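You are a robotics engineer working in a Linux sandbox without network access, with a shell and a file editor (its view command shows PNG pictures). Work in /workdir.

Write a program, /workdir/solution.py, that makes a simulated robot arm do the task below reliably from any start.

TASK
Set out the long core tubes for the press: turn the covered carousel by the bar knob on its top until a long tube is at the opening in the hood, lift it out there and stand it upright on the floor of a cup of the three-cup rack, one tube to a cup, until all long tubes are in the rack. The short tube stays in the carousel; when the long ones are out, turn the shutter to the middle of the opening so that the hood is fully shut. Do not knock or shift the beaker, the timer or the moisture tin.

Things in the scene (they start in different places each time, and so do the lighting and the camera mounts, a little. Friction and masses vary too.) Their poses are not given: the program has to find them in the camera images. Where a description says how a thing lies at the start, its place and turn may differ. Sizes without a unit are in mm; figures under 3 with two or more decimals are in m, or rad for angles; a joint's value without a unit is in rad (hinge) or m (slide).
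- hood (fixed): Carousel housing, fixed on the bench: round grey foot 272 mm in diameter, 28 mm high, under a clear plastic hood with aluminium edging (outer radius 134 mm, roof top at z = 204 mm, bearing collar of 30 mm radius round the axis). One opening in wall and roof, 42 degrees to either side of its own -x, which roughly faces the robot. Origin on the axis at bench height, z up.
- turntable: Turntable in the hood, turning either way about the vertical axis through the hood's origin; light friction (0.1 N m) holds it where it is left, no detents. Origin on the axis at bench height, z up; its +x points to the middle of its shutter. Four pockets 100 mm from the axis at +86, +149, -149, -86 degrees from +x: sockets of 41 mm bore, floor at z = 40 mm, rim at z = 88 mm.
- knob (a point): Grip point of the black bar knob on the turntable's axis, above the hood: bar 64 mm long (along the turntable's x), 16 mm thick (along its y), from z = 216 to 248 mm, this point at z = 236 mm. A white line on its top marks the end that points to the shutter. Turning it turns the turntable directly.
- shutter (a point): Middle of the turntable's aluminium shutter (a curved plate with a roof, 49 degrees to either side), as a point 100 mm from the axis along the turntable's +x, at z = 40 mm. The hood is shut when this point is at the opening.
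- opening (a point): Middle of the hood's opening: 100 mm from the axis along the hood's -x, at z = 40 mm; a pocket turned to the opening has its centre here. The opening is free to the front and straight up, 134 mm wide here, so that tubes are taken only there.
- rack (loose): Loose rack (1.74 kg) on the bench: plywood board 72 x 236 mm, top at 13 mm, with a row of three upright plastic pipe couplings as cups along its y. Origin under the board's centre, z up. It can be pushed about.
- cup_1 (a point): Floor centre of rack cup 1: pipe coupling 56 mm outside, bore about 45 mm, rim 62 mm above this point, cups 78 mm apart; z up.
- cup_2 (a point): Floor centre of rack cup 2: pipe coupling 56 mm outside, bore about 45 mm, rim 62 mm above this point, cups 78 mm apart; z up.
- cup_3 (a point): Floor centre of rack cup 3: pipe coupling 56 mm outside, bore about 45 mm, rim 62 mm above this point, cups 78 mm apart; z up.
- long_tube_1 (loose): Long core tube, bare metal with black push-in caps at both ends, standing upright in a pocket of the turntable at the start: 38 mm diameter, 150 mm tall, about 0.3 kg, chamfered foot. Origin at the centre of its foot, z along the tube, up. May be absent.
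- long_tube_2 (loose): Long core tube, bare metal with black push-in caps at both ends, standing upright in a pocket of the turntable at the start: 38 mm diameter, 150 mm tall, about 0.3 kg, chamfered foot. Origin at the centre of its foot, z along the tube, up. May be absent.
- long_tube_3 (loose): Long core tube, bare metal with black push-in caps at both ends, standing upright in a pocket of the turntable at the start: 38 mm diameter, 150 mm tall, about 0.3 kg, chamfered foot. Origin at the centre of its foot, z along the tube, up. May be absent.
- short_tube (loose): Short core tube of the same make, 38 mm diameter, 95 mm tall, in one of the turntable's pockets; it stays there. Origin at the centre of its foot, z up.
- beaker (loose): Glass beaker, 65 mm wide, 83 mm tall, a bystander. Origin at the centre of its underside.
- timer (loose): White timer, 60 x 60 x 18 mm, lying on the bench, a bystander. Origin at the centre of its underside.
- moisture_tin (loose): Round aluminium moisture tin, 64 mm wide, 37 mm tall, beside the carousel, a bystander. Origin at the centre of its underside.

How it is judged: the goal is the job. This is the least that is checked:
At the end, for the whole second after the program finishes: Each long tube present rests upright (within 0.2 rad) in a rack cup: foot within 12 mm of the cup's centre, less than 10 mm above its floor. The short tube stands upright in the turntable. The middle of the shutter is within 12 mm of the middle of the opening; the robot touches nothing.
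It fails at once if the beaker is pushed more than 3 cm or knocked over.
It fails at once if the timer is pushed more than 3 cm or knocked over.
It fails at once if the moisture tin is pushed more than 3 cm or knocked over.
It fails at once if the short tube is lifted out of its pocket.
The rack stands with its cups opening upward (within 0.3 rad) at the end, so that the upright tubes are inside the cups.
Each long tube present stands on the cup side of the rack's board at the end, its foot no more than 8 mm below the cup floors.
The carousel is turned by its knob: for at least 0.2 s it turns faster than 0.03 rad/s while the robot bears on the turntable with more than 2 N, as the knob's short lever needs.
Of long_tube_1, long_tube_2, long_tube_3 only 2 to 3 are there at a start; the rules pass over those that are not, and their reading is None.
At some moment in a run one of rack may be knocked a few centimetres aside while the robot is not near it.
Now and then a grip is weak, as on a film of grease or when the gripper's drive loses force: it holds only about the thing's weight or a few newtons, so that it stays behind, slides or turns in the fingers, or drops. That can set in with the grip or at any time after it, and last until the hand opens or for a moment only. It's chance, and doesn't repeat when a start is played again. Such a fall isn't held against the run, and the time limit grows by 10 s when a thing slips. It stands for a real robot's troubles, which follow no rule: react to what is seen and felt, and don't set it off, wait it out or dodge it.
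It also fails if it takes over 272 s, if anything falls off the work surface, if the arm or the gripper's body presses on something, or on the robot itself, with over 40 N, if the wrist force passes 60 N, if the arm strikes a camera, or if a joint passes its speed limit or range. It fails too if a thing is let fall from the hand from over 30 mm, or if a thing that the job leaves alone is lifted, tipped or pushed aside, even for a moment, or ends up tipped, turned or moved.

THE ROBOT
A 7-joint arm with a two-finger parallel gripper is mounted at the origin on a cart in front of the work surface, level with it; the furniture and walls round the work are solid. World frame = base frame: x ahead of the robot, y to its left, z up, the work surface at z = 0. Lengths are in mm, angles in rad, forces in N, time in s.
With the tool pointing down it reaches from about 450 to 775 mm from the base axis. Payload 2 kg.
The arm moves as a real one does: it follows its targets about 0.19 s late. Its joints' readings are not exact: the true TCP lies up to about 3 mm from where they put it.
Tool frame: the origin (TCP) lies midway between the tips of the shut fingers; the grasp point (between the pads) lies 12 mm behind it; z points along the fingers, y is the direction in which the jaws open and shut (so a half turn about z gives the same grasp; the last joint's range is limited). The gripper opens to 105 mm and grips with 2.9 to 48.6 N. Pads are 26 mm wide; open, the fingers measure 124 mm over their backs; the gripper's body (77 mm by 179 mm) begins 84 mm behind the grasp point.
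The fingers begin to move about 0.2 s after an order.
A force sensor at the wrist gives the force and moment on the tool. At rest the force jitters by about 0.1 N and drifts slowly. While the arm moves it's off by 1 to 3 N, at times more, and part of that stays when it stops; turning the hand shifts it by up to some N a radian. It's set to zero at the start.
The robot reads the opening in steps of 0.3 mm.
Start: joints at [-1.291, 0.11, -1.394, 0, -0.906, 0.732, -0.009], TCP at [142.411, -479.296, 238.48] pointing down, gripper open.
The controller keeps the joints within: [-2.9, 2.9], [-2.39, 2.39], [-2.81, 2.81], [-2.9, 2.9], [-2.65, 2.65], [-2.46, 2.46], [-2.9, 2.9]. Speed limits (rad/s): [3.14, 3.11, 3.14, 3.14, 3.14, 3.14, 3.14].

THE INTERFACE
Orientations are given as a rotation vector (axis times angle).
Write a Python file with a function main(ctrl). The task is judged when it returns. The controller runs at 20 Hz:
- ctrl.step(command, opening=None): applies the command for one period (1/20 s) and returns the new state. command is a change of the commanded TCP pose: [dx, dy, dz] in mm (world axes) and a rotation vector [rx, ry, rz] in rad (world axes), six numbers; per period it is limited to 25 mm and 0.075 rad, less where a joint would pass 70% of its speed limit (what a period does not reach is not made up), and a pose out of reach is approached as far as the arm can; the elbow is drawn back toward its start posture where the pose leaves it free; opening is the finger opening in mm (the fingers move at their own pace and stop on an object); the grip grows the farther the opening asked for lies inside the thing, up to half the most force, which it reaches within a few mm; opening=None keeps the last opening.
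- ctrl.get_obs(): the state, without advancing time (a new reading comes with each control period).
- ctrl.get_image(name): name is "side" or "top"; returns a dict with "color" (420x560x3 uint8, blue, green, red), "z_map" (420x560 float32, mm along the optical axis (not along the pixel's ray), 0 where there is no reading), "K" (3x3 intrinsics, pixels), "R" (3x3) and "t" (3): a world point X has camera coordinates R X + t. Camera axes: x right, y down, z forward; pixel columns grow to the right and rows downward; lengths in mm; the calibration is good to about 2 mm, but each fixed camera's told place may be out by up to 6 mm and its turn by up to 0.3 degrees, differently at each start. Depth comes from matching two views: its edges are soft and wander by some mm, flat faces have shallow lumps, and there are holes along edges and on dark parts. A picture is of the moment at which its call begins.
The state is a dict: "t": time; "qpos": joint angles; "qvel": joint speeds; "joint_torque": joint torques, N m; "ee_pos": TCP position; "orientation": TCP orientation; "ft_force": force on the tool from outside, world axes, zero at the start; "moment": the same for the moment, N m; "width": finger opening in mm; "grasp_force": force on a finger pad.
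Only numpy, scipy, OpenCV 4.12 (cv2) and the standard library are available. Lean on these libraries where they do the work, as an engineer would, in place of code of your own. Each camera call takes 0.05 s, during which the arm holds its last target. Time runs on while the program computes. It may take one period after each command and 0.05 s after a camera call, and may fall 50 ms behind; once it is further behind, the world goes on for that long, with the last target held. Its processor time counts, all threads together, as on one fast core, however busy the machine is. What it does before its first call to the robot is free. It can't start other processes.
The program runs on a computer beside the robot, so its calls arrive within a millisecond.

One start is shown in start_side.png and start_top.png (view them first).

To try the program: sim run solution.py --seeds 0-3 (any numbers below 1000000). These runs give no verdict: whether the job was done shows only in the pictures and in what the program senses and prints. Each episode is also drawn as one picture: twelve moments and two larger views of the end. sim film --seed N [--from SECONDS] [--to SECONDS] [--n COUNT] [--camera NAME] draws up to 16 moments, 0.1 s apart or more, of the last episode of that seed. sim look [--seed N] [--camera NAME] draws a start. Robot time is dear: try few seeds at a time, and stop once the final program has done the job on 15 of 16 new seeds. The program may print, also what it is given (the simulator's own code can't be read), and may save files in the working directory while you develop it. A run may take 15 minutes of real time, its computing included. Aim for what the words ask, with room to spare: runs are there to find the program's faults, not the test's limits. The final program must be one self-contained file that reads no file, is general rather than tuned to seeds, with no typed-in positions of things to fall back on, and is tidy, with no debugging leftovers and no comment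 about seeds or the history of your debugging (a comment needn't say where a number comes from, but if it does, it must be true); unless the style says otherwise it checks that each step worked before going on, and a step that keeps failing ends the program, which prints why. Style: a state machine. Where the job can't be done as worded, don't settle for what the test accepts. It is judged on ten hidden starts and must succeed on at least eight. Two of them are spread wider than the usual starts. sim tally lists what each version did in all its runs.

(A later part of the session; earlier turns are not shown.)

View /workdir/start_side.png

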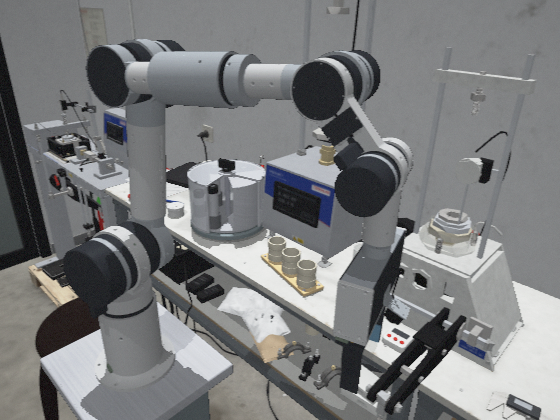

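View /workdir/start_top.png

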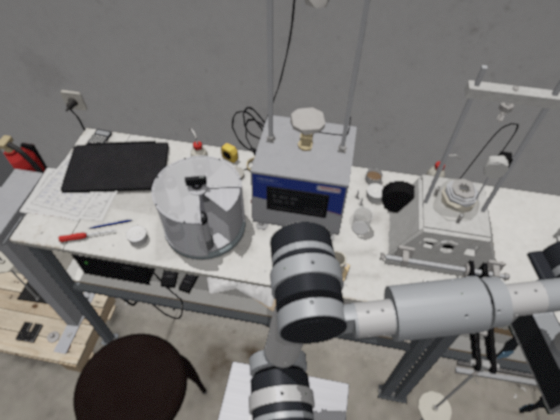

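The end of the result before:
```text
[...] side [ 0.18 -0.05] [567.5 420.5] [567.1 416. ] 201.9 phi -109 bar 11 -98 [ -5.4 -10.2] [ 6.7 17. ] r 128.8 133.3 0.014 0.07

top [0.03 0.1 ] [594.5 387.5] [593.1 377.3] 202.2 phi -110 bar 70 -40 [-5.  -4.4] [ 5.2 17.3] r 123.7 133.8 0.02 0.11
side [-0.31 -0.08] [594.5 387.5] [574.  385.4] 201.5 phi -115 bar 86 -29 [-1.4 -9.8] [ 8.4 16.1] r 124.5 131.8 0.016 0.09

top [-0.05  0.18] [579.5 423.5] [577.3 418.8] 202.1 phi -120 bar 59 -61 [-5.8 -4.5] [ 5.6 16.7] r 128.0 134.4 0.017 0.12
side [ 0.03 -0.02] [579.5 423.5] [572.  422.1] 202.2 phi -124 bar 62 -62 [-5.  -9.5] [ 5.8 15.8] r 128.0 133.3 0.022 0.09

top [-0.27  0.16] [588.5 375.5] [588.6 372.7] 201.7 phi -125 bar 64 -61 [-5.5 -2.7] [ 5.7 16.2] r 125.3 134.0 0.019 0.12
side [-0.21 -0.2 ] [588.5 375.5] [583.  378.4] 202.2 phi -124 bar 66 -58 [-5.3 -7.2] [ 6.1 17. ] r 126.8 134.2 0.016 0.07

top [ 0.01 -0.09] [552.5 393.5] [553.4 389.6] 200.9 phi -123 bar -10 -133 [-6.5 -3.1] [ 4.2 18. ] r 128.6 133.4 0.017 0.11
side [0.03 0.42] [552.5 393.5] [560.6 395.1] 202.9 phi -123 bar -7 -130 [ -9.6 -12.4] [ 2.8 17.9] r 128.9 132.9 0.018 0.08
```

```bash
cd /workdir; cat > ex1_body.py <<'E'

import pickle,time
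def down(yaw): return Rotation.from_euler('z',yaw)*Rotation.from_rotvec([math.pi,0,0])
def main(ctrl):
    log=[];imgs={}
    S={'o':ctrl.get_obs()}
    S['p']=S['o']['ee_pos'].copy(); m=Rotation.from_rotvec(S['o']['orientation']).as_matrix(); S['yaw']=math.atan2(m[1,0],m[0,0])
    def step(p,yaw,op=None,tag=''):
        o=ctrl.step(np.r_[p-S['p'],0,0,yaw-S['yaw']],op); S.update(p=np.array(p,float),yaw=yaw,o=o); log.append(dict(o,cp=S['p'],cy=yaw,tag=tag)); return o
    def wait(n,op=None,tag='w'):
        for _ in range(n): step(S['p'],S['yaw'],op,tag)
    def move(p,yaw,T,tag,polar=False,op=None):
        p0,y0=S['p'].copy(),S['yaw']; p=np.array(p,float); n=int(T*20)
        cyl=lambda p:np.array([math.hypot(*p[:2]),math.atan2(p[1],p[0]),p[2]])
        for i in range(1,n+1):
            s=.5-.5*math.cos(math.pi*i/n)
            if polar: a=cyl(p0)+s*(cyl(p)-cyl(p0)); q=np.r_[a[0]*unit(a[1]),a[2]]
            else: q=p0+s*(p-p0)
            o=step(q,y0+s*(yaw-y0),op,tag)
            if np.linalg.norm(o['ft_force'])>30: raise RuntimeError(tag)
        wait(8,tag=tag+'_')
        print(tag,o['t'],(S['o']['ee_pos']-S['p']).round(2),S['o']['qpos'].round(2),S['o']['ft_force'].round(1),S['o']['width'])
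    def snap(k,n=3):
        imgs[k]={c:[ctrl.get_image(c) for _ in range(n)] for c in('top','side')}; imgs[k]['obs']=ctrl.get_obs()
    try:
        snap('start',4)
        cs=[]
        for n in('side','top'):
            v=View(imgs['start'][n]);v=View(imgs['start'][n],level(v))
            c=fit_hood(v,locate_hood(v)); drop,top=roof_drop(v,c); ph=find_opening(drop); c=fit_hood(v,c,ph); cs.append(c)
        b=find_bar(v,c,top)[0]; c=np.mean(cs,0); ph=wrap(ph); th=ph+wrap(b-ph,math.pi); print(cs,ph,th)
        az=bearing(c); az0=bearing(S['p']); y0=S['yaw']
        move(np.r_[S['p'][:2],340],y0,1,'up')
        move([480,0,340],math.pi,3,'arc0',True); snap('mid')
        move(np.r_[500*unit(az),340],math.pi+az,2,'arc',True)
        yk=az+math.pi+wrap(th-az,math.pi)
        move(np.r_[c,300],yk,2,'over',op=60); snap('over')
        move(np.r_[c,226],yk,1.5,'desc')
        def adm(n,dy=0,op=None,tag='adm',g=0.03):
            for i in range(n):
                f=S['o']['ft_force']-f0
                step(S['p']+np.r_[np.clip(g*f[:2],-.6,.6),0],S['yaw']+dy*(1-math.cos(2*math.pi*(i+.5)/n))/n,op(i) if op else None,tag)
        f0=S['o']['ft_force'].copy()
        adm(50,op=lambda i:max(34-i*.7,5),tag='close'); adm(20)
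        pk=S['p'].copy()
        for d in([.7,0,0],[-.7,0,0],[0,.7,0],[0,-.7,0],[0,0,0]): move(pk+d,yk,.2,'probe')
        adm(80,dy=ph+149*DEG-th,tag='turn'); adm(20); snap('turned')
        adm(80,dy=-63*DEG,tag='turn2'); adm(20); snap('turned2')
        c=S['p'][:2].copy()
        wait(15,60); move(np.r_[c,300],S['yaw'],1,'off')
        yt=az+math.pi+wrap(ph-az,math.pi); t=c+100*unit(ph)
        move(np.r_[t,280],yt,1.5,'overtube',op=62); snap('overtube')
        move(np.r_[t,140],yt,2.5,'desc2'); snap('attube')
        f0=S['o']['ft_force'].copy()
        adm(30,op=lambda i:max(50-i,25),tag='close2')
        move(S['p']+[0,0,70],yt,2,'lift'); snap('lifted')
        move(np.r_[c+200*unit(ph),215],yt,1.5,'out'); snap('out')
        move([470,200,230],math.pi,2,'carry'); snap('carry')
        move([470,20,230],math.pi,2,'hover'); snap('hover')
        move([470,220,230],math.pi,2,'back')
        p=S['p'].copy()
        for i in range(200):
            p[2]-=2 if p[2]>110 else .3
            o=step(p,S['yaw'],None,'set')
            if i==3:f0=o['ft_force']
            if i>3 and o['ft_force'][2]-f0[2]>7:break
        wait(10); snap('set'); wait(20,70); move(S['p']+[0,0,120],S['yaw'],1.5,'leave'); snap('left')
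    finally:
        pickle.dump((log,imgs),open('data/ex1.pkl','wb'))
E
cat per.py ex1_body.py > ex1.py; time sim run ex1.py --seeds 1 --film
```

```text
seed 1: stopped at 22.91 s: the force at the wrist passed 60 N (22.91 s, 0.36 s of it while the program computed)
  peaks (forces smoothed over 0.04 s; joint_speed as a share of its limit): {'wrist_N': 60.07, 'joint_speed': 0.68}
  printed:
    [array([573.78917292, 416.4311299 ]), array([568.45051497, 425.56739077])] -1.8500490071139888 -1.4890469856703534
    up 1.7583 [ 0.04 -0.15  0.38] [-1.29  0.11 -1.16  0.   -0.95  0.91 -0.01] [ 0.1 -0.  -0.1] 105.084
    arc0 5.1583 [ 0.04 -0.7   0.64] [-0.01  0.06 -1.21  0.   -0.97  0.9  -0.01] [0.9 1.6 0.2] 105.084
    arc 7.8583 [ 0.23 -0.73  0.55] [ 0.62  0.11 -1.16  0.   -0.95  0.92 -0.01] [0.  2.2 0.1] 105.084
    over 10.2583 [-0.03 -0.29  1.25] [ 0.63  0.73 -0.5   0.   -0.66  1.25 -1.02] [-1.5  2.6  0.2] 60.047999999999995
    desc 12.4583 [0.75 0.28 1.1 ] [ 0.63  0.7  -0.71  0.   -0.65  1.09 -1.02] [-1.7  2.6  0.3] 60.047999999999995
    probe 16.5583 [1.52 0.75 1.15] [ 0.63  0.69 -0.72  0.   -0.66  1.06 -1.02] [3.5 5.2 4. ] 15.845999999999998
    probe 17.1583 [2.92 0.77 1.15] [ 0.63  0.69 -0.72 -0.   -0.67  1.06 -1.02] [5.4 2.7 3.5] 15.845999999999998
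    probe 17.7583 [2.22 0.08 1.15] [ 0.63  0.69 -0.72 -0.   -0.67  1.06 -1.02] [5.5 2.6 3.4] 15.845999999999998
    probe 18.3583 [2.22 1.48 1.14] [ 0.63  0.69 -0.72 -0.   -0.67  1.06 -1.02] [5.8 2.8 4.9] 15.845999999999998
    probe 18.9583 [2.22 0.77 1.14] [ 0.63  0.69 -0.72 -0.   -0.67  1.06 -1.02] [5.7 3.1 5. ] 15.845999999999998
seed 1 drawn, picture: /workdir/pics/film_13_1.png
1 run

real	0m54.640s
user	0m0.043s
sys	0m0.015s
```

View /workdir/pics/film_13_1.png

```bash
cd /workdir; ls -la data/ex1.pkl; python3 -c "
import pickle,numpy as np
np.set_printoptions(suppress=True,linewidth=200)
log,im=pickle.load(open('data/ex1.pkl','rb'))
for o in log:
  if o['t']>12.3: print(o['tag'],round(o['t'],2),o['cp'].round(2),o['ee_pos'].round(2),round(o['cy'],3),o['qpos'][6].round(3),o['ft_force'].round(1),o['moment'].round(2),round(o['width'],1),round(o['grasp_force'],1))
"
```

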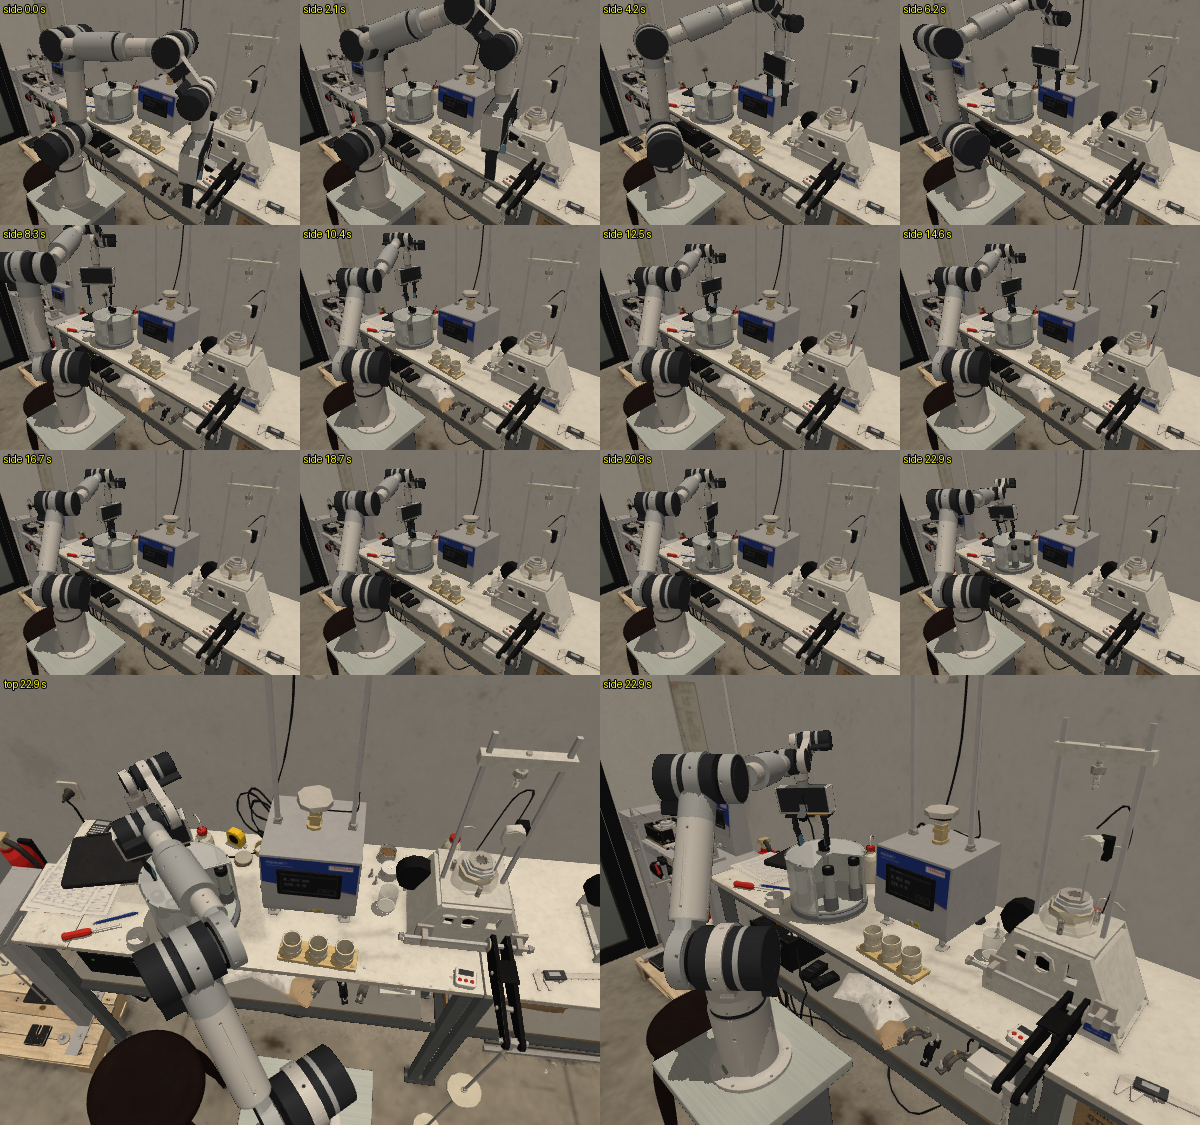

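```text
-rw-r--r-- 1 agent agent 33198573 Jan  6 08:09 data/ex1.pkl
desc 12.31 [571.12 421.   227.81] [571.02 420.66 235.81] 4.794 -1.024 [-1.   2.5 -0.1] [-0.02  0.01 -0.04] 60.0 0.0
desc 12.36 [571.12 421.   226.81] [571.01 420.65 233.54] 4.794 -1.024 [-1.1  2.5 -0.1] [-0.01 -0.01 -0.04] 60.0 0.0
desc 12.41 [571.12 421.   226.2 ] [571.03 420.66 231.61] 4.794 -1.024 [-1.7  2.1  0.6] [-0.02  0.01 -0.03] 60.0 0.0
desc 12.46 [571.12 421.   226.  ] [571.05 420.68 230.03] 4.794 -1.024 [-1.6  2.5  0.4] [-0.01  0.   -0.04] 60.0 0.0
desc_ 12.51 [571.12 421.   226.  ] [571.11 420.72 228.83] 4.794 -1.024 [-1.8  2.7  0.9] [ 0.    0.01 -0.03] 60.0 0.0
desc_ 12.56 [571.12 421.   226.  ] [571.18 420.78 228.01] 4.794 -1.024 [-1.1  2.5  0.3] [-0.    0.   -0.03] 60.0 0.0
desc_ 12.61 [571.12 421.   226.  ] [571.29 420.85 227.51] 4.794 -1.024 [-1.4  2.8  0.3] [-0.02  0.   -0.03] 60.0 0.0
desc_ 12.66 [571.12 421.   226.  ] [571.41 420.94 227.25] 4.794 -1.024 [-1.6  2.5  0.5] [-0.01  0.   -0.03] 60.0 0.0
desc_ 12.71 [571.12 421.   226.  ] [571.55 421.04 227.13] 4.794 -1.024 [-1.4  2.4  0.8] [-0.02  0.   -0.04] 60.0 0.0
desc_ 12.76 [571.12 421.   226.  ] [571.67 421.13 227.1 ] 4.794 -1.024 [-1.6  2.8  0.5] [-0.01  0.01 -0.04] 60.0 0.0
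desc_ 12.81 [571.12 421.   226.  ] [571.78 421.21 227.1 ] 4.794 -1.024 [-1.5  2.8  0.3] [-0.02  0.   -0.04] 60.0 0.0
desc_ 12.86 [571.12 421.   226.  ] [571.87 421.28 227.1 ] 4.794 -1.024 [-1.7  2.6  0.3] [-0.01  0.01 -0.03] 60.0 0.0
close 12.91 [571.12 421.   226.  ] [571.95 421.33 227.1 ] 4.794 -1.024 [-1.4  2.6  0.1] [-0.01  0.   -0.04] 60.0 0.0
close 12.96 [571.13 421.   226.  ] [572.02 421.38 227.1 ] 4.794 -1.024 [-1.4  2.6  0.4] [-0.02  0.01 -0.04] 60.0 0.0
close 13.01 [571.14 421.   226.  ] [572.08 421.43 227.1 ] 4.794 -1.024 [-1.6  2.3  0.3] [-0.01  0.01 -0.04] 60.0 0.0
close 13.06 [571.14 420.99 226.  ] [572.11 421.45 227.09] 4.794 -1.024 [-1.5  2.6  0.4] [-0.   -0.02 -0.03] 60.0 0.0
close 13.11 [571.15 420.99 226.  ] [571.82 421.24 226.96] 4.794 -1.024 [-1.5  3.1  0.5] [-0.01  0.   -0.04] 56.2 0.0
close 13.16 [571.15 421.01 226.  ] [571.56 421.06 226.88] 4.794 -1.024 [-1.8  2.5  0.3] [-0.02  0.02 -0.03] 49.2 0.0
close 13.21 [571.15 421.   226.  ] [571.41 420.94 226.81] 4.794 -1.024 [-1.5  2.5  0.7] [-0.02  0.   -0.04] 41.1 0.0
close 13.26 [571.15 421.   226.  ] [571.29 420.85 226.75] 4.794 -1.024 [-1.4  2.8  0.1] [-0.02  0.   -0.02] 35.0 0.0
close 13.31 [571.16 421.   226.  ] [571.18 420.77 226.7 ] 4.794 -1.024 [-1.2  2.7  0.2] [-0.01  0.01 -0.03] 32.5 0.0
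close 13.36 [571.18 421.   226.  ] [571.08 420.7  226.65] 4.794 -1.024 [-1.3  2.5  0.3] [-0.02 -0.   -0.03] 31.1 0.0
close 13.41 [571.19 421.   226.  ] [571.   420.64 226.61] 4.794 -1.024 [-1.5  2.3 -0. ] [-0.02  0.01 -0.04] 30.3 0.0
close 13.46 [571.19 420.99 226.  ] [570.93 420.59 226.57] 4.794 -1.024 [-1.2  2.5  0.3] [-0.02  0.01 -0.04] 29.5 0.0
close 13.51 [571.21 420.99 226.  ] [570.87 420.55 226.54] 4.794 -1.024 [-1.5  2.7  0.5] [-0.02  0.02 -0.03] 28.9 0.0
close 13.56 [571.21 420.99 226.  ] [570.81 420.51 226.51] 4.794 -1.024 [-1.4  2.6  0.4] [-0.03  0.   -0.03] 28.1 0.0
close 13.61 [571.22 420.99 226.  ] [570.76 420.47 226.48] 4.794 -1.024 [-1.1  2.5  0.2] [-0.01  0.01 -0.03] 27.2 0.0
close 13.66 [571.24 420.98 226.  ] [570.72 420.44 226.46] 4.794 -1.024 [-1.3  2.6  0.2] [-0.02  0.01 -0.01] 26.7 0.0
close 13.71 [571.25 420.98 226.  ] [570.68 420.41 226.43] 4.794 -1.024 [-1.4  2.5  0.1] [-0.02  0.01 -0.03] 25.9 0.0
close 13.76 [571.26 420.98 226.  ] [570.64 420.38 226.41] 4.794 -1.024 [-1.4  2.6  0.4] [-0.01  0.01 -0.03] 25.3 0.0
close 13.81 [571.26 420.98 226.  ] [570.6  420.35 226.38] 4.794 -1.024 [-1.3  2.5 -0. ] [-0.   -0.   -0.03] 24.5 0.0
close 13.86 [571.27 420.97 226.  ] [570.57 420.33 226.37] 4.794 -1.024 [-1.2  2.8 -0.1] [-0.03 -0.   -0.02] 23.9 0.0
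close 13.91 [571.29 420.98 226.  ] [570.54 420.31 226.34] 4.794 -1.024 [-1.2  2.5  0.2] [-0.02 -0.01 -0.03] 23.1 0.0
close 13.96 [571.3  420.97 226.  ] [570.57 420.33 226.48] 4.794 -1.024 [-1.6  2.9  0.1] [-0.01  0.02 -0.03] 22.5 0.0
close 14.01 [571.31 420.98 226.  ] [570.76 420.47 226.85] 4.794 -1.024 [-1.1  2.3 -0. ] [-0.01  0.01 -0.04] 21.7 0.0
close 14.06 [571.32 420.97 226.  ] [570.93 420.6  227.21] 4.794 -1.024 [-1.3  2.5 -0.5] [-0.03  0.08 -0.01] 21.1 0.3
close 14.11 [571.33 420.97 226.  ] [570.64 420.48 227.23] 4.794 -1.024 [-3.5  3.6 -0.6] [ 0.23  0.44 -0.02] 20.3 0.9
close 14.16 [571.28 421.   226.  ] [570.34 420.43 227.23] 4.794 -1.024 [-5.6  5.3 -0.6] [ 0.53  0.92 -0.03] 19.7 2.0
close 14.21 [571.16 421.08 226.  ] [570.   420.43 227.22] 4.794 -1.024 [-6.3  3.8 -0.5] [0.24 1.02 0.01] 18.9 2.3
close 14.26 [571.02 421.12 226.  ] [569.68 420.4  227.21] 4.794 -1.024 [-7.6  3.4  0.2] [0.24 1.27 0.02] 18.3 2.9
close 14.31 [570.84 421.14 226.  ] [569.35 420.38 227.18] 4.794 -1.024 [-8.4  3.6  1.3] [0.22 1.49 0.04] 17.5 3.5
close 14.36 [570.64 421.17 226.  ] [569.11 420.38 227.17] 4.794 -1.025 [-8.5  2.8  2.4] [0.05 1.44 0.13] 17.0 8.9
close 14.41 [570.44 421.18 226.  ] [569.12 420.44 227.18] 4.794 -1.025 [-7.9  3.8  1.6] [0.31 1.36 0.1 ] 16.4 18.6
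close 14.46 [570.25 421.21 226.  ] [569.16 420.63 227.18] 4.794 -1.025 [-7.   8.2  0.5] [ 1.13  1.18 -0.01] 16.1 23.9
close 14.51 [570.09 421.38 226.  ] [569.18 420.81 227.18] 4.794 -1.024 [-5.5  4.8  1. ] [ 0.49  0.89 -0.34] 15.8 24.3
close 14.56 [569.97 421.44 226.  ] [569.17 420.82 227.18] 4.794 -1.024 [-5.3  4.   1.2] [0.32 0.84 0.05] 15.8 24.3
close 14.61 [569.86 421.48 226.  ] [569.18 420.82 227.18] 4.794 -1.024 [-6.6  3.3  1.9] [ 0.22  1.07 -0.23] 15.8 24.3
close 14.66 [569.71 421.5  226.  ] [569.17 420.82 227.18] 4.794 -1.024 [-6.5  3.3  1.5] [ 0.22  1.07 -0.03] 15.8 24.3
close 14.71 [569.57 421.52 226.  ] [569.18 420.82 227.18] 4.794 -1.024 [-7.3  2.4  1.8] [ 0.03  1.25 -0.02] 15.8 24.3
close 14.76 [569.4  421.52 226.  ] [569.18 420.82 227.18] 4.794 -1.024 [-7.3  2.7  2. ] [ 0.04  1.26 -0.02] 15.8 24.3
close 14.81 [569.23 421.52 226.  ] [569.18 420.83 227.18] 4.794 -1.024 [-7.3  2.4  1.8] [ 0.06  1.27 -0.03] 15.8 24.3
close 14.86 [569.06 421.51 226.  ] [569.18 420.83 227.17] 4.794 -1.024 [-7.4  2.3  3.9] [ 0.01  1.31 -0.04] 15.8 24.3
close 14.91 [568.89 421.5  226.  ] [569.18 420.83 227.17] 4.794 -1.024 [-7.7  2.2  5. ] [-0.    1.34 -0.01] 15.8 24.3
close 14.96 [568.71 421.49 226.  ] [569.18 420.83 227.17] 4.794 -1.024 [-7.7  2.2  5.5] [-0.03  1.37 -0.  ] 15.8 24.3
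close 15.01 [568.53 421.48 226.  ] [569.18 420.83 227.16] 4.794 -1.024 [-7.9  1.9  6.6] [-0.04  1.4   0.02] 15.8 24.3
close 15.06 [568.34 421.46 226.  ] [569.18 420.83 227.16] 4.794 -1.024 [-7.2  1.4  7.4] [-0.21  1.33  0.01] 15.8 24.3
close 15.11 [568.18 421.42 226.  ] [569.17 420.85 227.16] 4.794 -1.024 [-5.9 -1.2  8.2] [-0.7   1.04  0.02] 15.8 24.3
close 15.16 [568.05 421.31 226.  ] [569.17 420.85 227.15] 4.794 -1.024 [-6.1 -1.   9.4] [-0.7   1.09  0.02] 15.8 24.3
close 15.21 [567.91 421.2  226.  ] [569.17 420.85 227.16] 4.794 -1.023 [-6.2 -1.2  7.8] [-0.69  1.08  0.02] 15.8 24.3
close 15.26 [567.78 421.08 226.  ] [569.17 420.85 227.17] 4.794 -1.023 [-5.6 -0.8  4.8] [-0.65  1.02  0.02] 15.8 24.3
close 15.31 [567.66 420.98 226.  ] [569.17 420.85 227.16] 4.794 -1.023 [-5.6 -0.7  6.1] [-0.66  1.03  0.02] 15.8 24.3
close 15.36 [567.54 420.88 226.  ] [569.17 420.86 227.16] 4.794 -1.023 [-5.3 -0.6  5.7] [-0.62  0.97  0.02] 15.8 24.3
adm 15.41 [567.43 420.79 226.  ] [569.18 420.86 227.16] 4.794 -1.023 [-4.9 -0.4  5.6] [-0.59  0.96  0.03] 15.8 24.3
adm 15.46 [567.33 420.69 226.  ] [569.18 420.86 227.16] 4.794 -1.023 [-4.7 -0.2  5.6] [-0.57  0.92  0.03] 15.8 24.3
adm 15.51 [567.24 420.61 226.  ] [569.18 420.86 227.17] 4.794 -1.023 [-4.4  0.3  5.5] [-0.53  0.88  0.04] 15.8 24.3
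adm 15.56 [567.16 420.54 226.  ] [569.18 420.86 227.17] 4.794 -1.023 [-4.2  0.1  5.3] [-0.51  0.85  0.03] 15.8 24.3
adm 15.61 [567.09 420.47 226.  ] [569.18 420.86 227.16] 4.794 -1.023 [-3.8  0.6  5.2] [-0.47  0.81  0.04] 15.8 24.3
adm 15.66 [567.02 420.4  226.  ] [569.19 420.87 227.17] 4.794 -1.023 [-3.6  0.7  5.1] [-0.46  0.79  0.03] 15.8 24.3
adm 15.71 [566.97 420.35 226.  ] [569.19 420.87 227.17] 4.794 -1.023 [-3.7  0.9  4.9] [-0.44  0.77  0.03] 15.8 24.3
adm 15.76 [566.91 420.3  226.  ] [569.19 420.87 227.17] 4.794 -1.023 [-3.3  1.   4.8] [-0.41  0.74  0.03] 15.8 24.3
adm 15.81 [566.86 420.25 226.  ] [569.19 420.87 227.16] 4.794 -1.023 [-2.9  1.3  5.2] [-0.39  0.73  0.02] 15.8 24.3
adm 15.86 [566.82 420.21 226.  ] [569.19 420.87 227.17] 4.794 -1.023 [-3.   1.4  4.8] [-0.36  0.69  0.02] 15.8 24.3
adm 15.91 [566.78 420.17 226.  ] [569.19 420.87 227.17] 4.794 -1.023 [-2.6  1.7  5.2] [-0.34  0.66  0.01] 15.8 24.3
adm 15.96 [566.76 420.14 226.  ] [569.19 420.87 227.16] 4.794 -1.023 [-2.5  1.6  4.9] [-0.3   0.6   0.02] 15.8 24.3
adm 16.01 [566.73 420.11 226.  ] [569.2  420.87 227.16] 4.794 -1.023 [-2.   1.6  5.3] [-0.27  0.55  0.04] 15.8 24.3
adm 16.06 [566.72 420.08 226.  ] [569.2  420.87 227.16] 4.794 -1.023 [-1.5  1.8  4.5] [-0.23  0.49  0.03] 15.8 24.3
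adm 16.11 [566.73 420.06 226.  ] [569.2  420.87 227.16] 4.794 -1.023 [-1.4  1.8  5. ] [-0.17  0.41  0.04] 15.8 24.3
adm 16.16 [566.73 420.03 226.  ] [569.2  420.87 227.16] 4.794 -1.023 [-0.7  2.7  4.6] [-0.1   0.33  0.05] 15.8 24.4
adm 16.21 [566.76 420.03 226.  ] [569.2  420.87 227.16] 4.794 -1.023 [-0.2  2.8  4.9] [-0.04  0.19  0.05] 15.8 24.4
adm 16.26 [566.81 420.04 226.  ] [569.2  420.87 227.16] 4.794 -1.022 [0.8 3.5 4.8] [0.07 0.06 0.06] 15.8 24.4
adm 16.31 [566.88 420.07 226.  ] [569.21 420.87 227.15] 4.794 -1.022 [1.6 4.2 4.3] [ 0.2  -0.16  0.05] 15.8 24.4
adm 16.36 [566.98 420.12 226.  ] [569.2  420.87 227.15] 4.794 -1.022 [2.4 4.7 4.1] [ 0.31 -0.32  0.05] 15.8 24.4
probe 16.41 [567.08 420.12 226.  ] [569.2  420.87 227.15] 4.794 -1.022 [3.  5.2 4.3] [ 0.43 -0.45  0.06] 15.8 24.4
probe 16.46 [567.33 420.12 226.  ] [569.2  420.87 227.15] 4.794 -1.022 [3.3 5.2 4.1] [ 0.44 -0.49  0.05] 15.8 24.4
probe 16.51 [567.57 420.12 226.  ] [569.2  420.86 227.15] 4.794 -1.022 [3.4 5.3 4.1] [ 0.45 -0.5   0.06] 15.8 24.4
probe 16.56 [567.68 420.12 226.  ] [569.2  420.86 227.15] 4.794 -1.022 [3.4 5.4 3.7] [ 0.45 -0.5   0.06] 15.8 24.4
probe_ 16.61 [567.68 420.12 226.  ] [569.2  420.86 227.15] 4.794 -1.022 [3.3 5.4 4.1] [ 0.46 -0.5   0.06] 15.8 24.4
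probe_ 16.66 [567.68 420.12 226.  ] [569.2  420.87 227.15] 4.794 -1.022 [3.5 5.6 4. ] [ 0.45 -0.5   0.06] 15.8 24.4
probe_ 16.71 [567.68 420.12 226.  ] [569.2  420.87 227.15] 4.794 -1.022 [3.5 5.5 3.8] [ 0.45 -0.5   0.06] 15.8 24.4
probe_ 16.76 [567.68 420.12 226.  ] [569.2  420.87 227.15] 4.794 -1.022 [3.4 5.3 4. ] [ 0.44 -0.5   0.07] 15.8 24.4
probe_ 16.81 [567.68 420.12 226.  ] [569.2  420.86 227.15] 4.794 -1.022 [3.3 5.6 4.2] [ 0.44 -0.5   0.06] 15.8 24.4
probe_ 16.86 [567.68 420.12 226.  ] [569.2  420.86 227.15] 4.794 -1.022 [3.3 5.4 4. ] [ 0.43 -0.5   0.06] 15.8 24.4
probe_ 16.91 [567.68 420.12 226.  ] [569.2  420.86 227.15] 4.794 -1.022 [3.3 5.3 3.9] [ 0.44 -0.51  0.06] 15.8 24.4
probe_ 16.96 [567.68 420.12 226.  ] [569.2  420.86 227.15] 4.794 -1.022 [3.5 5.2 4. ] [ 0.45 -0.51  0.07] 15.8 24.4
probe 17.01 [567.47 420.12 226.  ] [569.2  420.86 227.15] 4.794 -1.022 [3.3 5.4 4.1] [ 0.45 -0.51  0.06] 15.8 24.4
probe 17.06 [566.98 420.12 226.  ] [569.2  420.87 227.15] 4.794 -1.022 [3.3 5.2 4.4] [ 0.44 -0.51  0.07] 15.8 24.4
probe 17.11 [566.48 420.12 226.  ] [569.2  420.86 227.15] 4.794 -1.022 [3.3 5.3 4.3] [ 0.45 -0.5   0.08] 15.8 24.4
probe 17.16 [566.28 420.12 226.  ] [569.2  420.86 227.15] 4.794 -1.022 [3.4 5.3 4.2] [ 0.43 -0.5   0.06] 15.8 24.4
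probe_ 17.21 [566.28 420.12 226.  ] [569.2  420.87 227.15] 4.794 -1.022 [3.7 4.9 4.1] [ 0.31 -0.61  0.07] 15.8 24.4
probe_ 17.26 [566.28 420.12 226.  ] [569.19 420.89 227.15] 4.794 -1.022 [4.9 2.3 4.2] [-0.13 -0.87  0.04] 15.8 24.4
probe_ 17.31 [566.28 420.12 226.  ] [569.19 420.89 227.15] 4.794 -1.022 [5.4 2.8 3.5] [-0.09 -0.92  0.05] 15.8 24.4
probe_ 17.36 [566.28 420.12 226.  ] [569.19 420.89 227.15] 4.794 -1.022 [5.7 2.7 3.6] [-0.09 -0.93  0.08] 15.8 24.4
probe_ 17.41 [566.28 420.12 226.  ] [569.19 420.89 227.15] 4.794 -1.022 [5.5 2.9 3.2] [-0.07 -0.95  0.05] 15.8 24.4
probe_ 17.46 [566.28 420.12 226.  ] [569.19 420.89 227.15] 4.794 -1.022 [5.7 2.8 3.6] [-0.08 -0.94  0.06] 15.8 24.4
probe_ 17.51 [566.28 420.12 226.  ] [569.19 420.89 227.15] 4.794 -1.022 [5.6 2.9 3.1] [-0.08 -0.94  0.06] 15.8 24.4
probe_ 17.56 [566.28 420.12 226.  ] [569.2  420.89 227.15] 4.794 -1.022 [5.4 2.7 3.5] [-0.09 -0.92  0.06] 15.8 24.4
probe 17.61 [566.38 420.22 226.  ] [569.2  420.89 227.15] 4.794 -1.021 [5.3 2.9 3.5] [-0.1  -0.92  0.06] 15.8 24.4
probe 17.66 [566.63 420.47 226.  ] [569.2  420.89 227.15] 4.794 -1.021 [5.4 2.7 3.3] [-0.09 -0.93  0.08] 15.8 24.4
probe 17.71 [566.87 420.71 226.  ] [569.19 420.89 227.15] 4.794 -1.021 [5.4 2.7 3.4] [-0.09 -0.92  0.07] 15.8 24.4
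probe 17.76 [566.98 420.82 226.  ] [569.19 420.89 227.15] 4.794 -1.021 [5.6 2.9 3.5] [-0.1  -0.93  0.07] 15.8 24.4
probe_ 17.81 [566.98 420.82 226.  ] [569.2  420.89 227.15] 4.794 -1.021 [5.6 2.8 3.7] [-0.1  -0.92  0.07] 15.8 24.4
probe_ 17.86 [566.98 420.82 226.  ] [569.2  420.89 227.15] 4.794 -1.021 [5.6 2.9 3.5] [-0.1  -0.92  0.07] 15.8 24.4
probe_ 17.91 [566.98 420.82 226.  ] [569.19 420.89 227.15] 4.794 -1.021 [5.7 2.8 3.6] [-0.11 -0.92  0.06] 15.8 24.4
probe_ 17.96 [566.98 420.82 226.  ] [569.2  420.89 227.15] 4.794 -1.021 [5.5 2.9 3.1] [-0.11 -0.92  0.05] 15.8 24.4
probe_ 18.01 [566.98 420.82 226.  ] [569.19 420.89 227.15] 4.794 -1.021 [5.6 2.9 3.5] [-0.1  -0.92  0.06] 15.8 24.4
probe_ 18.06 [566.98 420.82 226.  ] [569.2  420.89 227.15] 4.794 -1.021 [5.8 2.9 3.6] [-0.11 -0.92  0.06] 15.8 24.4
probe_ 18.11 [566.98 420.82 226.  ] [569.2  420.89 227.15] 4.794 -1.021 [5.6 2.9 3.6] [-0.11 -0.92  0.07] 15.8 24.4
probe_ 18.16 [566.98 420.82 226.  ] [569.2  420.89 227.15] 4.794 -1.021 [5.5 2.6 3.4] [-0.11 -0.93  0.06] 15.8 24.4
probe 18.21 [566.98 420.61 226.  ] [569.2  420.89 227.15] 4.794 -1.021 [5.4 2.9 3.2] [-0.1  -0.93  0.06] 15.8 24.4
probe 18.26 [566.98 420.12 226.  ] [569.2  420.89 227.15] 4.794 -1.021 [5.7 2.8 3.4] [-0.1  -0.92  0.06] 15.8 24.4
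probe 18.31 [566.98 419.62 226.  ] [569.2  420.89 227.15] 4.794 -1.021 [5.6 2.6 3.6] [-0.1  -0.94  0.06] 15.8 24.4
probe 18.36 [566.98 419.42 226.  ] [569.19 420.89 227.15] 4.794 -1.021 [5.5 3.  3.4] [-0.09 -0.92  0.06] 15.8 24.4
probe_ 18.41 [566.98 419.42 226.  ] [569.2  420.89 227.15] 4.794 -1.021 [5.6 2.6 3.6] [-0.09 -0.93  0.06] 15.8 24.4
probe_ 18.46 [566.98 419.42 226.  ] [569.2  420.89 227.15] 4.794 -1.021 [5.6 2.7 4. ] [-0.08 -0.96  0.06] 15.8 24.4
probe_ 18.51 [566.98 419.42 226.  ] [569.19 420.89 227.15] 4.794 -1.021 [6.3 3.3 3.5] [ 0.03 -1.12  0.07] 15.8 24.4
probe_ 18.56 [566.98 419.42 226.  ] [569.19 420.89 227.14] 4.794 -1.021 [6.3 3.1 3.2] [ 0.03 -1.12  0.07] 15.8 24.4
probe_ 18.61 [566.98 419.42 226.  ] [569.19 420.89 227.14] 4.794 -1.021 [6.1 3.3 3.9] [-0.02 -1.05  0.06] 15.8 24.4
probe_ 18.66 [566.98 419.42 226.  ] [569.2  420.89 227.14] 4.794 -1.021 [5.9 3.1 4.7] [-0.05 -1.02  0.07] 15.8 24.4
probe_ 18.71 [566.98 419.42 226.  ] [569.2  420.89 227.14] 4.794 -1.021 [5.8 2.9 4.8] [-0.05 -1.02  0.07] 15.8 24.4
probe_ 18.76 [566.98 419.42 226.  ] [569.19 420.89 227.14] 4.794 -1.021 [5.8 2.8 4.9] [-0.05 -1.01  0.07] 15.8 24.4
probe 18.81 [566.98 419.52 226.  ] [569.2  420.89 227.14] 4.794 -1.021 [5.9 3.  5. ] [-0.05 -1.01  0.06] 15.8 24.4
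probe 18.86 [566.98 419.77 226.  ] [569.2  420.89 227.14] 4.794 -1.021 [5.8 2.9 5.2] [-0.05 -1.01  0.06] 15.8 24.4
probe 18.91 [566.98 420.01 226.  ] [569.19 420.89 227.14] 4.794 -1.021 [5.9 3.  4.9] [-0.04 -1.01  0.07] 15.8 24.4
probe 18.96 [566.98 420.12 226.  ] [569.2  420.89 227.14] 4.794 -1.021 [6.1 2.9 5. ] [-0.05 -1.    0.07] 15.8 24.4
probe_ 19.01 [566.98 420.12 226.  ] [569.2  420.89 227.14] 4.794 -1.021 [5.8 2.9 5.2] [-0.05 -1.01  0.06] 15.8 24.4
probe_ 19.06 [566.98 420.12 226.  ] [569.19 420.89 227.14] 4.794 -1.021 [5.8 3.2 5.1] [-0.05 -1.    0.07] 15.8 24.4
probe_ 19.11 [566.98 420.12 226.  ] [569.19 420.89 227.14] 4.794 -1.021 [5.6 2.8 5.1] [-0.05 -1.02  0.06] 15.8 24.4
probe_ 19.16 [566.98 420.12 226.  ] [569.2  420.89 227.14] 4.794 -1.021 [5.8 3.1 5.1] [-0.04 -1.01  0.05] 15.8 24.4
probe_ 19.21 [566.98 420.12 226.  ] [569.2  420.89 227.14] 4.794 -1.021 [5.8 3.1 4.9] [-0.05 -1.01  0.05] 15.8 24.4
probe_ 19.26 [566.98 420.12 226.  ] [569.2  420.89 227.14] 4.794 -1.021 [5.7 2.8 5. ] [-0.07 -1.02  0.06] 15.8 24.4
probe_ 19.31 [566.98 420.12 226.  ] [569.2  420.89 227.14] 4.794 -1.021 [6.1 2.8 5.2] [-0.04 -1.01  0.07] 15.8 24.4
probe_ 19.36 [566.98 420.12 226.  ] [569.2  420.89 227.14] 4.794 -1.021 [5.7 3.1 5. ] [-0.05 -1.02  0.07] 15.8 24.4
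turn 19.41 [567.2  420.13 226.  ] [569.2  420.89 227.14] 4.794 -1.021 [5.9 3.2 5.1] [-0.04 -1.01  0.06] 15.8 24.4
turn 19.46 [567.42 420.15 226.  ] [569.2  420.89 227.14] 4.794 -1.021 [6.  3.1 5.1] [-0.06 -1.    0.06] 15.8 24.4
turn 19.51 [567.65 420.16 226.  ] [569.19 420.89 227.14] 4.795 -1.021 [5.9 3.  5.2] [-0.04 -1.02  0.07] 15.8 24.4
turn 19.56 [567.88 420.17 226.  ] [569.2  420.89 227.14] 4.796 -1.021 [5.8 3.  5.1] [-0.04 -1.01  0.06] 15.8 24.4
turn 19.61 [568.11 420.19 226.  ] [569.2  420.89 227.14] 4.798 -1.021 [5.7 3.  5.2] [-0.05 -1.01  0.07] 15.8 24.4
turn 19.66 [568.33 420.2  226.  ] [569.2  420.89 227.14] 4.8 -1.021 [5.7 2.9 5.2] [-0.05 -1.02  0.06] 15.8 24.4
turn 19.71 [568.55 420.21 226.  ] [569.19 420.89 227.14] 4.804 -1.022 [5.7 2.9 5.2] [-0.05 -1.01 -0.02] 15.8 24.4
turn 19.76 [568.77 420.21 226.  ] [569.2  420.89 227.13] 4.809 -1.023 [5.9 3.1 5.1] [-0.03 -0.98 -0.11] 15.8 24.4
turn 19.81 [569.   420.23 226.  ] [569.19 420.89 227.15] 4.815 -1.026 [5.6 2.3 2.9] [-0.09 -0.86 -0.12] 15.8 24.4
turn 19.86 [569.22 420.22 226.  ] [569.18 420.89 227.16] 4.822 -1.029 [4.7 2.3 0.3] [-0.16 -0.72 -0.1 ] 15.8 24.4
turn 19.91 [569.41 420.21 226.  ] [569.17 420.89 227.17] 4.831 -1.033 [ 4.2  2.1 -1.4] [-0.21 -0.61 -0.12] 15.8 24.4
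turn 19.96 [569.58 420.19 226.  ] [569.15 420.89 227.16] 4.842 -1.039 [3.5 2.3 0. ] [-0.22 -0.53 -0.09] 15.8 24.4
turn 20.01 [569.74 420.18 226.  ] [569.13 420.88 227.16] 4.854 -1.046 [ 3.5  2.4 -0.7] [-0.15 -0.52 -0.14] 15.8 24.4
turn 20.06 [569.89 420.18 226.  ] [569.1  420.87 227.16] 4.868 -1.055 [ 2.3  2.8 -0.1] [-0.13 -0.44 -0.12] 15.8 24.4
turn 20.11 [570.01 420.18 226.  ] [569.06 420.86 227.16] 4.885 -1.065 [ 3.   3.3 -1.3] [ 0.01 -0.51 -0.12] 15.8 24.3
turn 20.16 [570.15 420.2  226.  ] [569.01 420.84 227.17] 4.903 -1.077 [ 2.4  3.7 -0.2] [ 0.06 -0.43 -0.11] 15.8 24.3
turn 20.21 [570.27 420.23 226.  ] [568.96 420.83 227.16] 4.923 -1.091 [1.5 3.6 0.4] [ 0.07 -0.28 -0.14] 15.8 24.3
turn 20.26 [570.37 420.26 226.  ] [568.91 420.82 227.16] 4.946 -1.107 [0.7 3.1 1.2] [ 0.05 -0.09 -0.12] 15.8 24.3
turn 20.31 [570.44 420.28 226.  ] [568.85 420.8  227.16] 4.971 -1.124 [-0.8  2.4  1.2] [ 0.04  0.08 -0.14] 15.8 24.3
turn 20.36 [570.46 420.27 226.  ] [568.79 420.78 227.16] 4.997 -1.143 [-1.9  3.   1.9] [ 0.1   0.22 -0.14] 15.8 24.3
turn 20.41 [570.46 420.28 226.  ] [568.73 420.76 227.16] 5.027 -1.164 [-2.5  3.1  1.5] [ 0.16  0.32 -0.13] 15.8 24.3
turn 20.46 [570.43 420.3  226.  ] [568.65 420.73 227.15] 5.058 -1.187 [-1.7  3.5  1.1] [ 0.3   0.36 -0.13] 15.8 24.3
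turn 20.51 [570.43 420.32 226.  ] [568.57 420.71 227.15] 5.091 -1.213 [-2.8  3.9  2.5] [ 0.35  0.53 -0.15] 15.8 24.3
turn 20.56 [570.4  420.36 226.  ] [568.48 420.68 227.15] 5.127 -1.24 [-3.8  3.8  2.2] [ 0.51  0.54 -0.14] 15.8 24.3
turn 20.61 [570.33 420.4  226.  ] [568.4  420.64 227.15] 5.165 -1.27 [-5.1  3.2  1.9] [ 0.6   0.67 -0.13] 15.8 24.3
turn 20.66 [570.23 420.42 226.  ] [568.3  420.6  227.16] 5.204 -1.302 [-5.8  4.   2.2] [ 0.65  0.79 -0.15] 15.8 24.3
turn 20.71 [570.1  420.46 226.  ] [568.2  420.55 227.16] 5.246 -1.335 [-5.6  4.7  2.7] [ 0.71  0.93 -0.14] 15.8 24.3
turn 20.76 [569.99 420.52 226.  ] [568.09 420.5  227.16] 5.29 -1.371 [-7.   4.8  2.6] [ 0.79  1.02 -0.14] 15.8 24.3
turn 20.81 [569.83 420.59 226.  ] [567.98 420.44 227.15] 5.335 -1.409 [-8.   4.7  3.7] [ 0.87  1.12 -0.15] 15.8 24.3
turn 20.86 [569.64 420.65 226.  ] [567.87 420.38 227.15] 5.382 -1.449 [-8.4  4.2  4.8] [ 0.87  1.26 -0.15] 15.8 24.3
turn 20.91 [569.44 420.7  226.  ] [567.75 420.3  227.14] 5.43 -1.491 [-10.    3.6   5.4] [ 0.84  1.38 -0.13] 15.8 24.3
turn 20.96 [569.19 420.72 226.  ] [567.63 420.22 227.14] 5.48 -1.535 [-9.5  4.8  6.3] [ 0.84  1.37 -0.16] 15.8 24.3
turn 21.01 [568.95 420.79 226.  ] [567.51 420.13 227.14] 5.532 -1.58 [-9.6  5.2  7.5] [ 0.74  1.52 -0.15] 15.8 24.3
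turn 21.06 [568.72 420.87 226.  ] [567.39 420.03 227.13] 5.584 -1.627 [-10.5   3.6   8.3] [ 0.74  1.48 -0.15] 15.8 24.3
turn 21.11 [568.45 420.9  226.  ] [567.27 419.93 227.13] 5.638 -1.675 [-10.2   3.7   9.7] [ 0.61  1.56 -0.16] 15.8 24.3
turn 21.16 [568.19 420.93 226.  ] [567.14 419.82 227.12] 5.692 -1.725 [-10.3   2.9  10. ] [ 0.48  1.61 -0.15] 15.8 24.3
turn 21.21 [567.93 420.94 226.  ] [567.02 419.7  227.11] 5.747 -1.776 [-11.7   1.8  11.8] [ 0.27  1.63 -0.14] 15.8 24.3
turn 21.26 [567.63 420.91 226.  ] [566.91 419.58 227.11] 5.802 -1.828 [-11.4   1.   13. ] [ 0.07  1.6  -0.15] 15.8 24.3
turn 21.31 [567.34 420.87 226.  ] [566.8  419.45 227.1 ] 5.858 -1.881 [-11.   -1.   14.5] [-0.17  1.58 -0.14] 15.8 24.3
turn 21.36 [567.06 420.76 226.  ] [566.69 419.31 227.1 ] 5.914 -1.935 [-9.7 -2.1 12. ] [-0.35  1.35 -0.15] 15.8 24.3
turn 21.41 [566.82 420.62 226.  ] [566.58 419.16 227.12] 5.97 -1.989 [-8.  -3.6  8.3] [-0.49  0.97 -0.12] 15.8 24.3
turn 21.46 [566.63 420.43 226.  ] [566.49 419.01 227.11] 6.026 -2.044 [-7.1 -3.7  9.8] [-0.72  0.71 -0.13] 15.8 24.3
turn 21.51 [566.47 420.24 226.  ] [566.39 418.85 227.12] 6.081 -2.099 [-4.6 -4.4  6.7] [-0.8   0.11 -0.13] 15.8 24.3
turn 21.56 [566.38 420.03 226.  ] [566.33 418.67 227.12] 6.136 -2.155 [-4.5 -4.3  7.9] [-0.59  0.13 -0.12] 15.8 24.3
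turn 21.61 [566.29 419.83 226.  ] [566.28 418.5  227.12] 6.19 -2.21 [-4.5 -5.   8.1] [-0.7   0.06 -0.12] 15.8 24.3
turn 21.66 [566.21 419.6  226.  ] [566.23 418.33 227.12] 6.244 -2.265 [-3.  -4.1  8.4] [-0.77  0.03 -0.11] 15.8 24.3
turn 21.71 [566.17 419.4  226.  ] [566.19 418.15 227.12] 6.296 -2.32 [-3.2 -5.1  9.2] [-0.84 -0.   -0.11] 15.8 24.3
turn 21.76 [566.12 419.17 226.  ] [566.16 417.98 227.12] 6.347 -2.375 [-2.4 -5.7  8.1] [-0.93 -0.04 -0.12] 15.8 24.3
turn 21.81 [566.1  418.92 226.  ] [566.15 417.81 227.12] 6.397 -2.428 [-2.1 -5.7  9. ] [-0.99 -0.1  -0.11] 15.8 24.3
turn 21.86 [566.09 418.67 226.  ] [566.14 417.63 227.12] 6.446 -2.481 [-1.5 -6.5  8.7] [-1.01 -0.21 -0.1 ] 15.8 24.3
turn 21.91 [566.09 418.39 226.  ] [566.14 417.46 227.12] 6.493 -2.533 [-2.1 -7.7  7.7] [-1.07 -0.28 -0.1 ] 15.8 24.3
turn 21.96 [566.08 418.08 226.  ] [566.15 417.3  227.12] 6.538 -2.584 [-0.3 -6.8  7.1] [-1.15 -0.34 -0.1 ] 15.8 24.3
turn 22.01 [566.12 417.8  226.  ] [566.16 417.14 227.12] 6.582 -2.633 [ 0.3 -7.   6.5] [-1.19 -0.44 -0.11] 15.8 24.3
turn 22.06 [566.18 417.51 226.  ] [566.19 416.99 227.12] 6.623 -2.682 [ 1.6 -8.3  7.1] [-1.27 -0.49 -0.11] 15.8 24.3
turn 22.11 [566.28 417.19 226.  ] [566.22 416.84 227.12] 6.663 -2.728 [ 2.1 -7.1  6.9] [-1.33 -0.57 -0.1 ] 15.8 24.3
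turn 22.16 [566.39 416.89 226.  ] [566.25 416.69 227.12] 6.701 -2.773 [ 3.  -7.4  7.3] [-1.26 -0.76 -0.09] 15.8 24.4
turn 22.21 [566.53 416.59 226.  ] [566.31 416.56 227.11] 6.736 -2.812 [ 1.2 -7.1  8.7] [-1.14 -0.33 -0.  ] 15.8 24.4
turn 22.26 [566.62 416.3  226.  ] [566.31 416.48 227.1 ] 6.77 -2.84 [  4.5 -11.2   7.1] [-2.02 -0.86 -0.07] 15.8 24.4
turn 22.31 [566.8  415.89 226.  ] [566.31 416.39 227.02] 6.801 -2.86 [  7.8 -19.1   8. ] [-3.59 -1.64 -0.08] 16.1 24.4
turn 22.36 [567.09 415.29 226.  ] [566.3  416.32 226.93] 6.83 -2.874 [ 12.1 -27.    7.9] [-5.29 -2.69 -0.11] 16.1 24.4
turn 22.41 [567.5  414.69 226.  ] [566.27 416.27 226.82] 6.857 -2.882 [ 17.4 -34.6   7.3] [-6.99 -3.8  -0.15] 16.4 24.4
turn 22.46 [568.08 414.09 226.  ] [566.18 416.3  226.72] 6.882 -2.888 [ 23.2 -42.3   7.3] [-8.57 -4.88 -0.16] 16.7 24.3
turn 22.51 [568.68 413.49 226.  ] [565.58 417.51 226.57] 6.904 -2.891 [ 23.6 -43.3   6.7] [-8.56 -5.12 -0.22] 19.7 24.3
turn 22.56 [569.28 412.89 226.  ] [564.12 420.67 226.33] 6.925 -2.893 [ 26.3 -40.9   5.3] [-8.35 -5.42 -0.24] 27.0 24.2
turn 22.61 [569.88 412.29 226.  ] [562.23 424.71 226.03] 6.943 -2.895 [ 28.1 -40.2   4.8] [-8.11 -5.81 -0.17] 35.9 24.1
turn 22.66 [570.48 411.69 226.  ] [560.15 429.06 225.74] 6.959 -2.896 [ 31.9 -39.5  -3.4] [-7.56 -6.44 -0.02] 45.9 24.1
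turn 22.71 [571.08 411.09 226.  ] [558.02 433.38 225.46] 6.974 -2.896 [ 37.1 -37.1 -14.3] [-6.74 -7.32  0.25] 55.6 24.0
turn 22.76 [571.68 410.49 226.  ] [555.93 437.33 225.07] 6.986 -2.896 [ 40.8 -34.5 -14.2] [-6.33 -7.88  0.42] 64.8 23.9
turn 22.81 [572.28 409.89 226.  ] [553.93 440.89 224.68] 6.997 -2.896 [ 43.8 -32.6 -15.8] [-5.94 -8.3   0.57] 73.1 23.8
turn 22.86 [572.88 409.29 226.  ] [552.08 444.06 224.3 ] 7.006 -2.896 [ 46.8 -30.9 -16.3] [-5.59 -8.66  0.74] 80.6 23.6
```

```bash
cd /workdir; python3 - <<'E'
s=open('ex1_body.py').read()
s=s.replace("yk=az+math.pi+wrap(th-az,math.pi)","yk=az+math.pi+wrap(th-az+1.1,math.pi)-1.1")
s=s.replace("""f=S['o']['ft_force']-f0
                step(S['p']+np.r_[np.clip(g*f[:2],-.6,.6),0]""","""m=S['o']['moment']-f0; f=np.array([-m[1],m[0]])/.2
                step(np.r_[S['o']['ee_pos'][:2]+np.clip(.2*f,-2,2),S['p'][2]]""")
s=s.replace("f0=S['o']['ft_force'].copy()","f0=S['o']['moment'].copy()")
s=s.replace("        for d in([.7,0,0],[-.7,0,0],[0,.7,0],[0,-.7,0],[0,0,0]): move(pk+d,yk,.2,'probe')\n","")
s=s.replace("        c=S['p'][:2].copy()\n","""        L=[o for o in log if o['tag'].startswith('turn')]; z=np.array([o['ee_pos'][0]+1j*o['ee_pos'][1] for o in L]); y=np.array([np.exp(1j*np.arctan2(*Rotation.from_rotvec(o['orientation']).as_matrix()[[1,0],0])) for o in L])
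        k=np.linalg.lstsq(np.c_[np.ones(len(y)),y],z,rcond=None); print(k); c=np.array([k[0][0].real,k[0][0].imag])
""")
open('ex1_body.py','w').write(s)
E
cp data/ex1.pkl data/ex0.pkl; cat per.py ex1_body.py > ex1.py; time sim run ex1.py --seeds 1 --film
```

```text
seed 1: stopped at 57.68 s: the program stopped with an error, or used up its computing time (57.68 s, 0.18 s of it while the program computed)
  peaks (forces smoothed over 0.04 s; joint_speed as a share of its limit): {'wrist_N': 27.94, 'joint_speed': 0.51}
  printed:
    Traceback (most recent call last):
      File "/workdir/ex1.py", line 176, in main
        pickle.dump((log,imgs),open('data/ex1.pkl','wb'))
        ~~~~~~~~~~~^^^^^^^^^^^^^^^^^^^^^^^^^^^^^^^^^^^^^^
    OSError: [Errno 27] File too large
    [array([573.78917292, 416.4311299 ]), array([568.45051497, 425.56739077])] -1.8500490071139888 -1.4890469856703534
    up 1.5833 [ 0.04 -0.15  0.38] [-1.29  0.11 -1.16  0.   -0.95  0.91 -0.01] [-0.1  0.1  0. ] 105.084
    arc0 4.9833 [ 0.04 -0.7   0.64] [-0.01  0.06 -1.21  0.   -0.97  0.9  -0.01] [0.5 1.8 0.3] 105.084
    arc 7.6833 [ 0.23 -0.73  0.55] [ 0.62  0.11 -1.16  0.   -0.95  0.92 -0.01] [0.1 2.2 0.3] 105.084
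    over 10.0833 [ 0.   -0.31  0.88] [ 0.63  0.73 -0.5   0.   -0.66  1.25  2.05] [ 0.2 -0.1  0.2] 60.047999999999995
    desc 12.2833 [0.76 0.27 1.1 ] [ 0.63  0.7  -0.71  0.   -0.65  1.09  2.05] [-0.2  0.   0.5] 60.047999999999995
    (array([569.45264331+4.17538964e+02j,   2.42655073-5.97811265e-03j]), array([0.15796992]), np.int32(2), array([16.68857633,  6.4413834 ]))
    off 28.5333 [-0.18 -0.06  0.13] [ 0.63  0.72 -0.53  0.   -0.65  1.25  0.91] [ 0.8  1.3 -0. ] 60.047999999999995
    overtube 30.4333 [0.79 0.35 0.37] [ 0.53  0.46 -0.91  0.   -0.76  1.01 -0.76] [-0.8  2.3  0.1] 61.99399999999999
    desc2 33.6333 [0.7  0.14 0.8 ] [ 0.53  0.49 -1.17  0.   -0.72  0.76 -0.76] [-0.7  2.5 -0.4] 61.99399999999999
    lift 37.8333 [-0.   -0.32  0.47] [ 0.53  0.46 -1.05  0.   -0.78  0.85 -0.76] [-0.5  2.8 -3.6] 37.53
    out 40.0333 [ 0.07 -0.02  0.47] [ 0.4   0.28 -1.26  0.   -0.84  0.76 -0.88] [-0.8  2.7 -3.2] 37.53
    carry 42.7333 [ 0.08 -0.24  0.56] [ 0.39  0.14 -1.38  0.   -0.89  0.73  0.4 ] [ 0.3  1.5 -3.4] 37.53
    hover 45.4333 [0.05 0.02 0.59] [ 0.03  0.03 -1.49  0.   -0.93  0.69  0.04] [ 0.5  1.6 -3.4] 37.53
    back 48.1333 [ 0.28 -1.05  0.69] [ 0.43  0.16 -1.36 -0.   -0.89  0.74  0.43] [ 0.7  1.6 -3. ] 37.53
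    leave 56.9833 [-0.09 -0.3   0.26] [ 0.43  0.17 -1.38  0.   -0.88  0.72  0.43] [0.5 1.7 0.1] 70.056
seed 1 drawn, picture: /workdir/pics/film_14_1.png
1 run

real	2m27.922s
user	0m0.061s
sys	0m0.038s
```

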